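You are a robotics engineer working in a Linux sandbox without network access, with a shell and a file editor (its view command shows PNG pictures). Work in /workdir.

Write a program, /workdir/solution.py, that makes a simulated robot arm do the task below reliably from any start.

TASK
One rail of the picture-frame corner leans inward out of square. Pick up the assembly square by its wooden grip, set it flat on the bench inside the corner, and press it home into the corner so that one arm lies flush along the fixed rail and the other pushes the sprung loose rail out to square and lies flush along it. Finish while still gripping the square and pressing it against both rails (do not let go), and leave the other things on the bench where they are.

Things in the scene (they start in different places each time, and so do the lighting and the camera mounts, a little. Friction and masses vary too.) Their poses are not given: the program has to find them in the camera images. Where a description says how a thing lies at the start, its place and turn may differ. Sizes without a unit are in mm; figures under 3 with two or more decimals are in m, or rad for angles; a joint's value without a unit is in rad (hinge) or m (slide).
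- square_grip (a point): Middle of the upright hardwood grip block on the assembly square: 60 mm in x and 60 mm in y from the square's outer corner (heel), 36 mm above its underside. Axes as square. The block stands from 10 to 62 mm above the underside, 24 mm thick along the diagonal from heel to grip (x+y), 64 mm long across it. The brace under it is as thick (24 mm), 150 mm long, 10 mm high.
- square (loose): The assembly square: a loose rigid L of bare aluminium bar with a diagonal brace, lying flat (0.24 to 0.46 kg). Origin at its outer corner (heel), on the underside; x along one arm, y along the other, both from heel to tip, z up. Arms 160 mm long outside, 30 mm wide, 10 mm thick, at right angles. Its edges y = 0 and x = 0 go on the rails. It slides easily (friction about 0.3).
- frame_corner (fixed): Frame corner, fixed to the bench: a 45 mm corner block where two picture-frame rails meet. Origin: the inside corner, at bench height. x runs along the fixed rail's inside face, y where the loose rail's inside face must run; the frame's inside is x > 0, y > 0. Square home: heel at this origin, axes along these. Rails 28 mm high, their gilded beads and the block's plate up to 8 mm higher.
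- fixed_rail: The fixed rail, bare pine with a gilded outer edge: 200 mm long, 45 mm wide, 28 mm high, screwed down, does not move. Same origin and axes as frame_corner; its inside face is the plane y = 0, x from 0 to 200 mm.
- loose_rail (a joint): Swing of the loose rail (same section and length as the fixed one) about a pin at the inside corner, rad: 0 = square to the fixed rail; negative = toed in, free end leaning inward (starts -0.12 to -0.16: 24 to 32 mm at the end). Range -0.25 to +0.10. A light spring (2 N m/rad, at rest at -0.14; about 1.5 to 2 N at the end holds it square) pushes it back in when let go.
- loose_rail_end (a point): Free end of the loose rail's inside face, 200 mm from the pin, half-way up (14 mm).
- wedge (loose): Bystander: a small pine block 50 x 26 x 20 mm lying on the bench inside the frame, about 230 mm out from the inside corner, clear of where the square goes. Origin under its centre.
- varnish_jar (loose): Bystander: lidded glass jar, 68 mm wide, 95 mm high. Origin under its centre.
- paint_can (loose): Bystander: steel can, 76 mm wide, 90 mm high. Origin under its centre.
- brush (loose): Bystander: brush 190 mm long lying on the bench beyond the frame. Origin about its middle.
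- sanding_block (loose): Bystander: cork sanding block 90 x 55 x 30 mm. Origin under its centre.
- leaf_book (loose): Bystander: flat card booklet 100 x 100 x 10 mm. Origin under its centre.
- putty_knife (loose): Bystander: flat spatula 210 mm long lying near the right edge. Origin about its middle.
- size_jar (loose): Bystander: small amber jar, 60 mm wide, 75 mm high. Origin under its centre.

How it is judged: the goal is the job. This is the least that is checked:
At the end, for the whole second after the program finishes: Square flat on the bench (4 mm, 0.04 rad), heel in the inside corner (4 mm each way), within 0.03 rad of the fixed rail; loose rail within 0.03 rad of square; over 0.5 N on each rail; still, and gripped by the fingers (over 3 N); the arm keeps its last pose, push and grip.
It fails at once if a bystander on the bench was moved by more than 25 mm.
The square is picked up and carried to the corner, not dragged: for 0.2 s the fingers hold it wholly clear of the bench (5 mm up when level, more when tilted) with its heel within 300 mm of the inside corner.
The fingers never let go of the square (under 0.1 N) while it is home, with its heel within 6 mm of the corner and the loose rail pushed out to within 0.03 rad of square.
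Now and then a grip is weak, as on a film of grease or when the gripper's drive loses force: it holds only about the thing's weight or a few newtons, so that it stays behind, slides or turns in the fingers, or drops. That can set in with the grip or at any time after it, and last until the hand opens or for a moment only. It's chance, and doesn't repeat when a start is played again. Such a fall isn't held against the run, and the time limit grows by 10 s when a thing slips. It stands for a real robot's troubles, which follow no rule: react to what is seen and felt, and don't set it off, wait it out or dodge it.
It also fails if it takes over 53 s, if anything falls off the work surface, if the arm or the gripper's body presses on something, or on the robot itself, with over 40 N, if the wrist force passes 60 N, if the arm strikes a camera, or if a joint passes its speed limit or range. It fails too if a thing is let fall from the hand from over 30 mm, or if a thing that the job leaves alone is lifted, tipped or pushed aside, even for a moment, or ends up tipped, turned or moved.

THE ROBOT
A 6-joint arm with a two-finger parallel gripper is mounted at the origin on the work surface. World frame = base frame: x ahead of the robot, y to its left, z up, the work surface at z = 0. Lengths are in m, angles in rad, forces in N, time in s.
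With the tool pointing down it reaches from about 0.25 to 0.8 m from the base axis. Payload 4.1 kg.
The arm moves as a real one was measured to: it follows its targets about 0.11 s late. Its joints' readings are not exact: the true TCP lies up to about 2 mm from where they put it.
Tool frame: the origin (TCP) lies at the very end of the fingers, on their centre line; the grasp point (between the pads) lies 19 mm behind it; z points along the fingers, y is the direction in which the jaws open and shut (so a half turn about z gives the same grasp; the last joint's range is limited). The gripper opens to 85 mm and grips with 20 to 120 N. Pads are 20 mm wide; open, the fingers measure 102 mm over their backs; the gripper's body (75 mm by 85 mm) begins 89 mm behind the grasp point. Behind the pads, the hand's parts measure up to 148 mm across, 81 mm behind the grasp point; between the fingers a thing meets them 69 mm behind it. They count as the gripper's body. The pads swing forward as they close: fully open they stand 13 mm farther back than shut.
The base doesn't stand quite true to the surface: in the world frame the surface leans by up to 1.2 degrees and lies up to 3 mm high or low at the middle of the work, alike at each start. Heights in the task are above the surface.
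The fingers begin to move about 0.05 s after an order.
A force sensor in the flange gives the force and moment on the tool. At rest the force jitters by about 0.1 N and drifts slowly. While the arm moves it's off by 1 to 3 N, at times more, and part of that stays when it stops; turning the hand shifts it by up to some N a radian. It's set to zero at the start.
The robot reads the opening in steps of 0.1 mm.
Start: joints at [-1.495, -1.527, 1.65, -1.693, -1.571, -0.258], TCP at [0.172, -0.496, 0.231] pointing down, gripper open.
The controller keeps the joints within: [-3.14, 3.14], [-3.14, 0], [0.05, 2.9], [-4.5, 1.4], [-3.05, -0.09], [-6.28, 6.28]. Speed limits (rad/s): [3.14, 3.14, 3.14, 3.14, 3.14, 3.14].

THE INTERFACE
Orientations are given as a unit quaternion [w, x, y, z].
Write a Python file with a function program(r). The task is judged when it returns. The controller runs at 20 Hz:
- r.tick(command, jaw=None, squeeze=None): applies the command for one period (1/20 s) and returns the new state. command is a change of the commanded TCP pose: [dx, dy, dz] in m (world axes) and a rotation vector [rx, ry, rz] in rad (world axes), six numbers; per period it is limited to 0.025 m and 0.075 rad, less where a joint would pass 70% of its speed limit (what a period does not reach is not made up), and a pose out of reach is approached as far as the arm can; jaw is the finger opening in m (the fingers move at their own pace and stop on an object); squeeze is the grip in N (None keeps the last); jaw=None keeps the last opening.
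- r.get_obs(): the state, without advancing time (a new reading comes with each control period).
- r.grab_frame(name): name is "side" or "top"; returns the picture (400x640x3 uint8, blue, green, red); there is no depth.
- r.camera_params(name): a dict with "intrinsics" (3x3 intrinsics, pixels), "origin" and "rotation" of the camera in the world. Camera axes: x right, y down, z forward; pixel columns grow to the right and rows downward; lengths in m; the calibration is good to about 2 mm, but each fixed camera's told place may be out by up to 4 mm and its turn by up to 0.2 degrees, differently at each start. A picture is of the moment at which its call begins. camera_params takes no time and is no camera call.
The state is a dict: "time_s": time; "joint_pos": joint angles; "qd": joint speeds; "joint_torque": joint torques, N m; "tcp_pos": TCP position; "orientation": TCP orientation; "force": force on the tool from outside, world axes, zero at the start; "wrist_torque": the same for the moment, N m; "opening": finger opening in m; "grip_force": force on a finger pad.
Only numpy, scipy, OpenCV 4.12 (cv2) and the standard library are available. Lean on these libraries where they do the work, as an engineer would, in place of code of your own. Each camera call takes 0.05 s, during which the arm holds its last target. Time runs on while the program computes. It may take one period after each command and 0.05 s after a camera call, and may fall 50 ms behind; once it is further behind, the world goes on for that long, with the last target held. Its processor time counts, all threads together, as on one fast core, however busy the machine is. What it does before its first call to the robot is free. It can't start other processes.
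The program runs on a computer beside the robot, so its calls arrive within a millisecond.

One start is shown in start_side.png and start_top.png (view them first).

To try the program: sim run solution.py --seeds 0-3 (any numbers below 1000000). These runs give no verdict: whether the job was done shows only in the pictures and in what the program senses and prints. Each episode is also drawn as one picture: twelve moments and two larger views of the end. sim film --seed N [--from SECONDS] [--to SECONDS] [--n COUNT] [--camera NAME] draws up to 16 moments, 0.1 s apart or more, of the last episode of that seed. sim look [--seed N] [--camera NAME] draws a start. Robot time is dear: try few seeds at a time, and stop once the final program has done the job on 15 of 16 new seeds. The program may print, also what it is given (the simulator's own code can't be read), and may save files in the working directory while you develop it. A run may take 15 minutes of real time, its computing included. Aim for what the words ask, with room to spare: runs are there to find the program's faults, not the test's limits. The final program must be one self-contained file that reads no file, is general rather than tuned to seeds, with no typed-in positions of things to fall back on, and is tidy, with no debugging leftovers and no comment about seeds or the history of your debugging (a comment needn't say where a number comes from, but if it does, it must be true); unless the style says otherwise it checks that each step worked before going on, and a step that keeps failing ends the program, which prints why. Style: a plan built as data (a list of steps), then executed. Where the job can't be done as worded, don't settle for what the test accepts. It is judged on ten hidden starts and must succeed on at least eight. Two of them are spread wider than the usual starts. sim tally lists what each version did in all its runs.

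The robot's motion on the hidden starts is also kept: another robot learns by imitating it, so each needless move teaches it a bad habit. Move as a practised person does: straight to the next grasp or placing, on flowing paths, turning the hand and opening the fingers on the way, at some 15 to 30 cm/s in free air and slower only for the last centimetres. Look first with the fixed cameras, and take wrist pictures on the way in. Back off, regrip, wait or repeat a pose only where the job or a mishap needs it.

View /workdir/start_side.png

View /workdir/start_top.png

```bash
cd /workdir; ls -la; sim --help; sim run --help; sim look --help; nproc; python3 -c "import cv2,scipy,numpy;print(cv2.__version__,scipy.__version__,numpy.__version__)"
```

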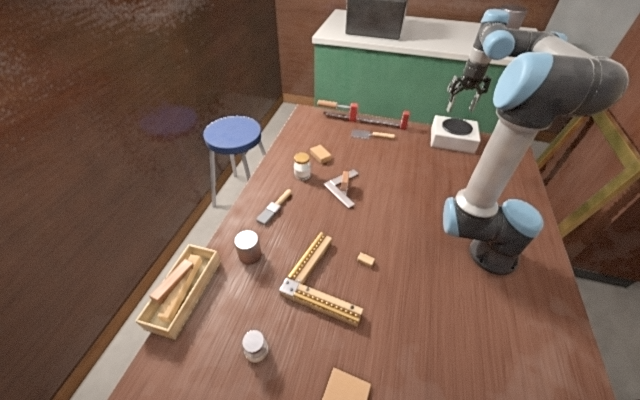

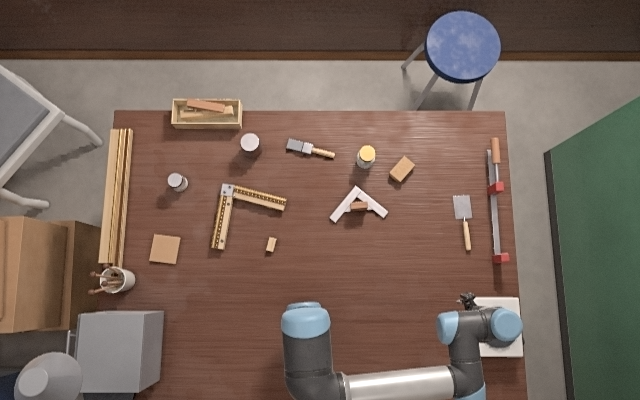

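```text
total 704
drwxr-xr-x  3 agent agent   4096 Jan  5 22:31 .
drwxr-xr-x 23 root  root    4096 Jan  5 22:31 ..
drwxr-xr-x  2 agent agent   4096 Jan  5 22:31 pics
-rw-r--r--  1 agent agent 371594 Jan  1  1970 start_side.png
-rw-r--r--  1 agent agent 332847 Jan  1  1970 start_top.png
usage: sim [-h] {run,look,film,tally} ...

positional arguments:
  {run,look,film,tally}

options:
  -h, --help            show this help message and exit
usage: sim run [-h] [--seeds SEEDS] [--film] program

positional arguments:
  program

options:
  -h, --help     show this help message and exit
  --seeds SEEDS
  --film
usage: sim look [-h] [--seed SEED] [--camera CAMERA]

options:
  -h, --help       show this help message and exit
  --seed SEED
  --camera CAMERA
4
4.12.0 1.16.1 2.3.5
```

```bash
cd /workdir; mkdir -p data; cat > cap.py <<'E'
import numpy as np, pickle, time, os
def program(r):
    d={}
    for n in ("top","side"):
        d[n]=r.grab_frame(n); d[n+"_p"]=r.camera_params(n)
    d["top2"]=r.grab_frame("top")
    d["obs"]=r.get_obs()
    print(d["top_p"],d["side_p"],d["obs"])
    tag="%.5f"%d["top_p"]["origin"][0]
    print(tag)
    pickle.dump(d,open("data/c_%s.pkl"%tag,"wb"))
E
sim run cap.py --seeds 0-7; ls data pics; sim look --seed 20
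```

```text
seed 0: ran (1.45 s)
  peaks (forces smoothed over 0.04 s; joint_speed as a share of its limit): {'wrist_N': 0.03, 'joint_speed': 0.0}
  printed:
    {'intrinsics': array([[459.59593717,   0.        , 318.44840832],
           [  0.        , 459.59593717, 199.20165422],
           [  0.        ,   0.        ,   1.        ]]), 'origin': array([ 0.27101788, -0.02759209,  1.72783863]), 'rotation': array([-0.0640102 ,  0.70856366, -0.69931284,  0.06929494])} {'intrinsics': array([[310.49204238,   0.        , 320.68555151],
           [  0.        , 310.49204238, 201.93159589],
           [  0.        ,   0.        ,   1.        ]]), 'origin': array([0.41995737, 0.74905762, 0.88677395]), 'rotation': array([ 0.04034414, -0.10433176,  0.92104819, -0.37303816])} {'time_s': 0.15, 'joint_pos': array([-1.495104, -1.527096,  1.649604, -1.6932  , -1.5708  , -0.258096]), 'qd': array([ 8.30514263e-04, -8.56720630e-04, -1.54778248e-03, -6.74745837e-05,
            7.39268758e-04, -3.26664541e-04]), 'joint_torque': array([ 3.11942016e-01, -2.50430335e+01, -2.29666758e+01, -2.50123801e+00,
           -8.11794533e-04, -1.72487455e-02]), 'tcp_pos': array([ 0.17199968, -0.4960102 ,  0.23115472]), 'orientation': array([-3.89161245e-05,  8.14746773e-01, -5.79816948e-01, -3.47840250e-05]), 'force': array([-0.02143885,  0.11468868, -0.09847664]), 'wrist_torque': array([ 0.01786335, -0.00746582, -0.00627582]), 'grip_force': 0.0, 'opening': 0.085359}
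    0.27102
seed 1: ran (1.45 s)
  peaks (forces smoothed over 0.04 s; joint_speed as a share of its limit): {'wrist_N': 0.03, 'joint_speed': 0.0}
  printed:
    {'intrinsics': array([[459.59593717,   0.        , 318.44840832],
           [  0.        , 459.59593717, 199.20165422],
           [  0.        ,   0.        ,   1.        ]]), 'origin': array([ 0.27275095, -0.00778564,  1.71116649]), 'rotation': array([-0.05957999,  0.70959025, -0.69787442,  0.07683225])} {'intrinsics': array([[310.49204238,   0.        , 320.68555151],
           [  0.        , 310.49204238, 201.93159589],
           [  0.        ,   0.        ,   1.        ]]), 'origin': array([0.43635288, 0.74666957, 0.88227359]), 'rotation': array([ 0.03286234, -0.08771631,  0.92246829, -0.37453728])} {'time_s': 0.15, 'joint_pos': array([-1.495104, -1.527096,  1.649604, -1.6932  , -1.5708  , -0.258096]), 'qd': array([-0.00067849, -0.00114446, -0.00023979, -0.00203314, -0.00117966,
            0.00125677]), 'joint_torque': array([ 2.40802985e-01, -2.50798820e+01, -2.29263638e+01, -2.49919309e+00,
            1.35256652e-02,  3.16092389e-02]), 'tcp_pos': array([ 0.17199968, -0.4960102 ,  0.23115472]), 'orientation': array([-3.89161245e-05,  8.14746773e-01, -5.79816948e-01, -3.47840250e-05]), 'force': array([ 0.10563157, -0.00728814, -0.01077942]), 'wrist_torque': array([-0.00381109,  0.00535916, -0.00633426]), 'grip_force': 0.0, 'opening': 0.085359}
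    0.27275
seed 2: ran (1.45 s)
  peaks (forces smoothed over 0.04 s; joint_speed as a share of its limit): {'wrist_N': 0.03, 'joint_speed': 0.0}
  printed:
    {'intrinsics': array([[459.59593717,   0.        , 318.44840832],
           [  0.        , 459.59593717, 199.20165422],
           [  0.        ,   0.        ,   1.        ]]), 'origin': array([ 0.2688113 , -0.03549393,  1.71039305]), 'rotation': array([-0.07156523,  0.7043678 , -0.70349661,  0.06194296])} {'intrinsics': array([[310.49204238,   0.        , 320.68555151],
           [  0.        , 310.49204238, 201.93159589],
           [  0.        ,   0.        ,   1.        ]]), 'origin': array([0.42084564, 0.75640124, 0.89006885]), 'rotation': array([ 0.03559157, -0.11332475,  0.91909921, -0.37569586])} {'time_s': 0.15, 'joint_pos': array([-1.495104, -1.527096,  1.649604, -1.6932  , -1.5708  , -0.258096]), 'qd': array([-0.00093532, -0.0004484 ,  0.00123935, -0.00050054,  0.00155519,
           -0.0002011 ]), 'joint_torque': array([ 2.46099704e-01, -2.51062961e+01, -2.29515751e+01, -2.52597470e+00,
           -5.08090838e-03, -3.57360517e-02]), 'tcp_pos': array([ 0.17199968, -0.4960102 ,  0.23115472]), 'orientation': array([-3.89161245e-05,  8.14746773e-01, -5.79816948e-01, -3.47840250e-05]), 'force': array([-0.07306105,  0.0248009 ,  0.02827411]), 'wrist_torque': array([ 0.00347985,  0.00261003, -0.01005222]), 'grip_force': 0.0, 'opening': 0.085359}
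    0.26881
seed 3: ran (1.45 s)
  peaks (forces smoothed over 0.04 s; joint_speed as a share of its limit): {'wrist_N': 0.03, 'joint_speed': 0.0}
  printed:
    {'intrinsics': array([[459.59593717,   0.        , 318.44840832],
           [  0.        , 459.59593717, 199.20165422],
           [  0.        ,   0.        ,   1.        ]]), 'origin': array([ 0.29864197, -0.04020733,  1.74261058]), 'rotation': array([-0.05607124,  0.70974132, -0.69987981,  0.05737184])} {'intrinsics': array([[310.49204238,   0.        , 320.68555151],
           [  0.        , 310.49204238, 201.93159589],
           [  0.        ,   0.        ,   1.        ]]), 'origin': array([0.43663496, 0.75699598, 0.88002235]), 'rotation': array([ 0.03108432, -0.09889176,  0.92438878, -0.36709613])} {'time_s': 0.15, 'joint_pos': array([-1.495104, -1.527096,  1.649604, -1.6932  , -1.5708  , -0.258108]), 'qd': array([-0.00084035,  0.00090846,  0.00083268, -0.00032771,  0.00219773,
           -0.0009493 ]), 'joint_torque': array([ 2.45463892e-01, -2.50893960e+01, -2.29449227e+01, -2.53989163e+00,
            1.03457378e-02,  1.12422837e-02]), 'tcp_pos': array([ 0.17199968, -0.4960102 ,  0.23115472]), 'orientation': array([-3.89163332e-05,  8.14750252e-01, -5.79812059e-01, -3.47837915e-05]), 'force': array([ 0.0479346 , -0.05204723, -0.14568998]), 'wrist_torque': array([-0.00445302, -0.02046303,  0.00538745]), 'grip_force': 0.0, 'opening': 0.085359}
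    0.29864
seed 4: ran (1.45 s)
  peaks (forces smoothed over 0.04 s; joint_speed as a share of its limit): {'wrist_N': 0.03, 'joint_speed': 0.0}
  printed:
    {'intrinsics': array([[459.59593717,   0.        , 318.44840832],
           [  0.        , 459.59593717, 199.20165422],
           [  0.        ,   0.        ,   1.        ]]), 'origin': array([ 0.28793009, -0.035249  ,  1.73522838]), 'rotation': array([ 0.06474499, -0.69462698,  0.71317727, -0.06840782])} {'intrinsics': array([[310.49204238,   0.        , 320.68555151],
           [  0.        , 310.49204238, 201.93159589],
           [  0.        ,   0.        ,   1.        ]]), 'origin': array([0.41400987, 0.75744355, 0.88206746]), 'rotation': array([ 0.04660132, -0.11008729,  0.91983694, -0.37364302])} {'time_s': 0.15, 'joint_pos': array([-1.495092, -1.527096,  1.649604, -1.6932  , -1.5708  , -0.258096]), 'qd': array([ 0.00225077,  0.00018235,  0.00246119, -0.00138674,  0.00116329,
            0.0007487 ]), 'joint_torque': array([ 2.82120822e-01, -2.50716831e+01, -2.29221790e+01, -2.49154926e+00,
            1.09842056e-02,  1.24656413e-02]), 'tcp_pos': array([ 0.17200563, -0.49600814,  0.23115472]), 'orientation': array([-3.89159158e-05,  8.14750252e-01, -5.79812059e-01, -3.47842585e-05]), 'force': array([ 0.10698114, -0.02533601,  0.13432699]), 'wrist_torque': array([ 0.00724425, -0.00101979,  0.00621685]), 'grip_force': 0.0, 'opening': 0.085359}
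    0.28793
seed 5: ran (1.45 s)
  peaks (forces smoothed over 0.04 s; joint_speed as a share of its limit): {'wrist_N': 0.03, 'joint_speed': 0.0}
  printed:
    {'intrinsics': array([[459.59593717,   0.        , 318.44840832],
           [  0.        , 459.59593717, 199.20165422],
           [  0.        ,   0.        ,   1.        ]]), 'origin': array([ 0.27578231, -0.02715012,  1.74271547]), 'rotation': array([ 0.06061898, -0.70256365,  0.70572811, -0.06839218])} {'intrinsics': array([[310.49204238,   0.        , 320.68555151],
           [  0.        , 310.49204238, 201.93159589],
           [  0.        ,   0.        ,   1.        ]]), 'origin': array([0.42666955, 0.74650219, 0.89957162]), 'rotation': array([ 0.03656715, -0.08619327,  0.92552494, -0.36692935])} {'time_s': 0.15, 'joint_pos': array([-1.495104, -1.527096,  1.649604, -1.6932  , -1.5708  , -0.258108]), 'qd': array([ 9.68902736e-04, -5.96132486e-04,  2.19785677e-07,  1.36948558e-03,
            2.43279825e-03, -4.00995364e-04]), 'joint_torque': array([ 2.65856749e-01, -2.50895937e+01, -2.29399838e+01, -2.52416814e+00,
           -9.87435810e-03,  3.93568720e-03]), 'tcp_pos': array([ 0.17199968, -0.4960102 ,  0.23115472]), 'orientation': array([-3.89163332e-05,  8.14750252e-01, -5.79812059e-01, -3.47837915e-05]), 'force': array([-0.16884815, -0.1749931 ,  0.08490156]), 'wrist_torque': array([-0.0099319 , -0.00930932, -0.00615747]), 'grip_force': 0.0, 'opening': 0.085359}
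    0.27578
seed 6: ran (1.45 s)
  peaks (forces smoothed over 0.04 s; joint_speed as a share of its limit): {'wrist_N': 0.03, 'joint_speed': 0.0}
  printed:
    {'intrinsics': array([[459.59593717,   0.        , 318.44840832],
           [  0.        , 459.59593717, 199.20165422],
           [  0.        ,   0.        ,   1.        ]]), 'origin': array([ 0.26822922, -0.02369995,  1.70834751]), 'rotation': array([ 0.06710628, -0.70054173,  0.70634355, -0.07626809])} {'intrinsics': array([[310.49204238,   0.        , 320.68555151],
           [  0.        , 310.49204238, 201.93159589],
           [  0.        ,   0.        ,   1.        ]]), 'origin': array([0.42221623, 0.7707986 , 0.87158735]), 'rotation': array([ 0.03979874, -0.10418921,  0.92096412, -0.37334403])} {'time_s': 0.15, 'joint_pos': array([-1.495104, -1.527096,  1.649604, -1.6932  , -1.5708  , -0.258096]), 'qd': array([-0.00086205,  0.00115449, -0.0014343 ,  0.00050409, -0.00049808,
            0.0001338 ]), 'joint_torque': array([ 2.75324527e-01, -2.51213323e+01, -2.29415104e+01, -2.50950052e+00,
           -5.57012343e-03, -5.14717859e-03]), 'tcp_pos': array([ 0.17199968, -0.4960102 ,  0.23115472]), 'orientation': array([-3.89161245e-05,  8.14746773e-01, -5.79816948e-01, -3.47840250e-05]), 'force': array([ 0.11905446,  0.03886902, -0.17588782]), 'wrist_torque': array([-0.01016688, -0.00481338,  0.00353073]), 'grip_force': 0.0, 'opening': 0.085359}
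    0.26823
seed 7: ran (1.45 s)
  peaks (forces smoothed over 0.04 s; joint_speed as a share of its limit): {'wrist_N': 0.03, 'joint_speed': 0.0}
  printed:
    {'intrinsics': array([[459.59593717,   0.        , 318.44840832],
           [  0.        , 459.59593717, 199.20165422],
           [  0.        ,   0.        ,   1.        ]]), 'origin': array([ 0.25957128, -0.0272198 ,  1.71873206]), 'rotation': array([-0.06997507,  0.73304979, -0.67264604,  0.07272412])} {'intrinsics': array([[310.49204238,   0.        , 320.68555151],
           [  0.        , 310.49204238, 201.93159589],
           [  0.        ,   0.        ,   1.        ]]), 'origin': array([0.41376511, 0.74257659, 0.87876564]), 'rotation': array([ 0.04357673, -0.0935095 ,  0.92492258, -0.3658897 ])} {'time_s': 0.15, 'joint_pos': array([-1.495092, -1.527096,  1.649604, -1.6932  , -1.5708  , -0.258096]), 'qd': array([ 0.00242911,  0.00078863,  0.00041694, -0.00023484, -0.0001811 ,
            0.00130656]), 'joint_torque': array([ 2.65188487e-01, -2.51100118e+01, -2.29348675e+01, -2.50456690e+00,
            6.68770461e-03, -3.16629655e-02]), 'tcp_pos': array([ 0.17200563, -0.49600814,  0.23115472]), 'orientation': array([-3.89159158e-05,  8.14750252e-01, -5.79812059e-01, -3.47842585e-05]), 'force': array([-0.07949528, -0.05424502, -0.22993454]), 'wrist_torque': array([ 0.00418713, -0.006818  ,  0.02659814]), 'grip_force': 0.0, 'opening': 0.085359}
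    0.25957
8 run
data:
c_0.25957.pkl
c_0.26823.pkl
c_0.26881.pkl
c_0.27102.pkl
c_0.27275.pkl
c_0.27578.pkl
c_0.28793.pkl
c_0.29864.pkl

pics:
picture: /workdir/pics/look_1.png
```

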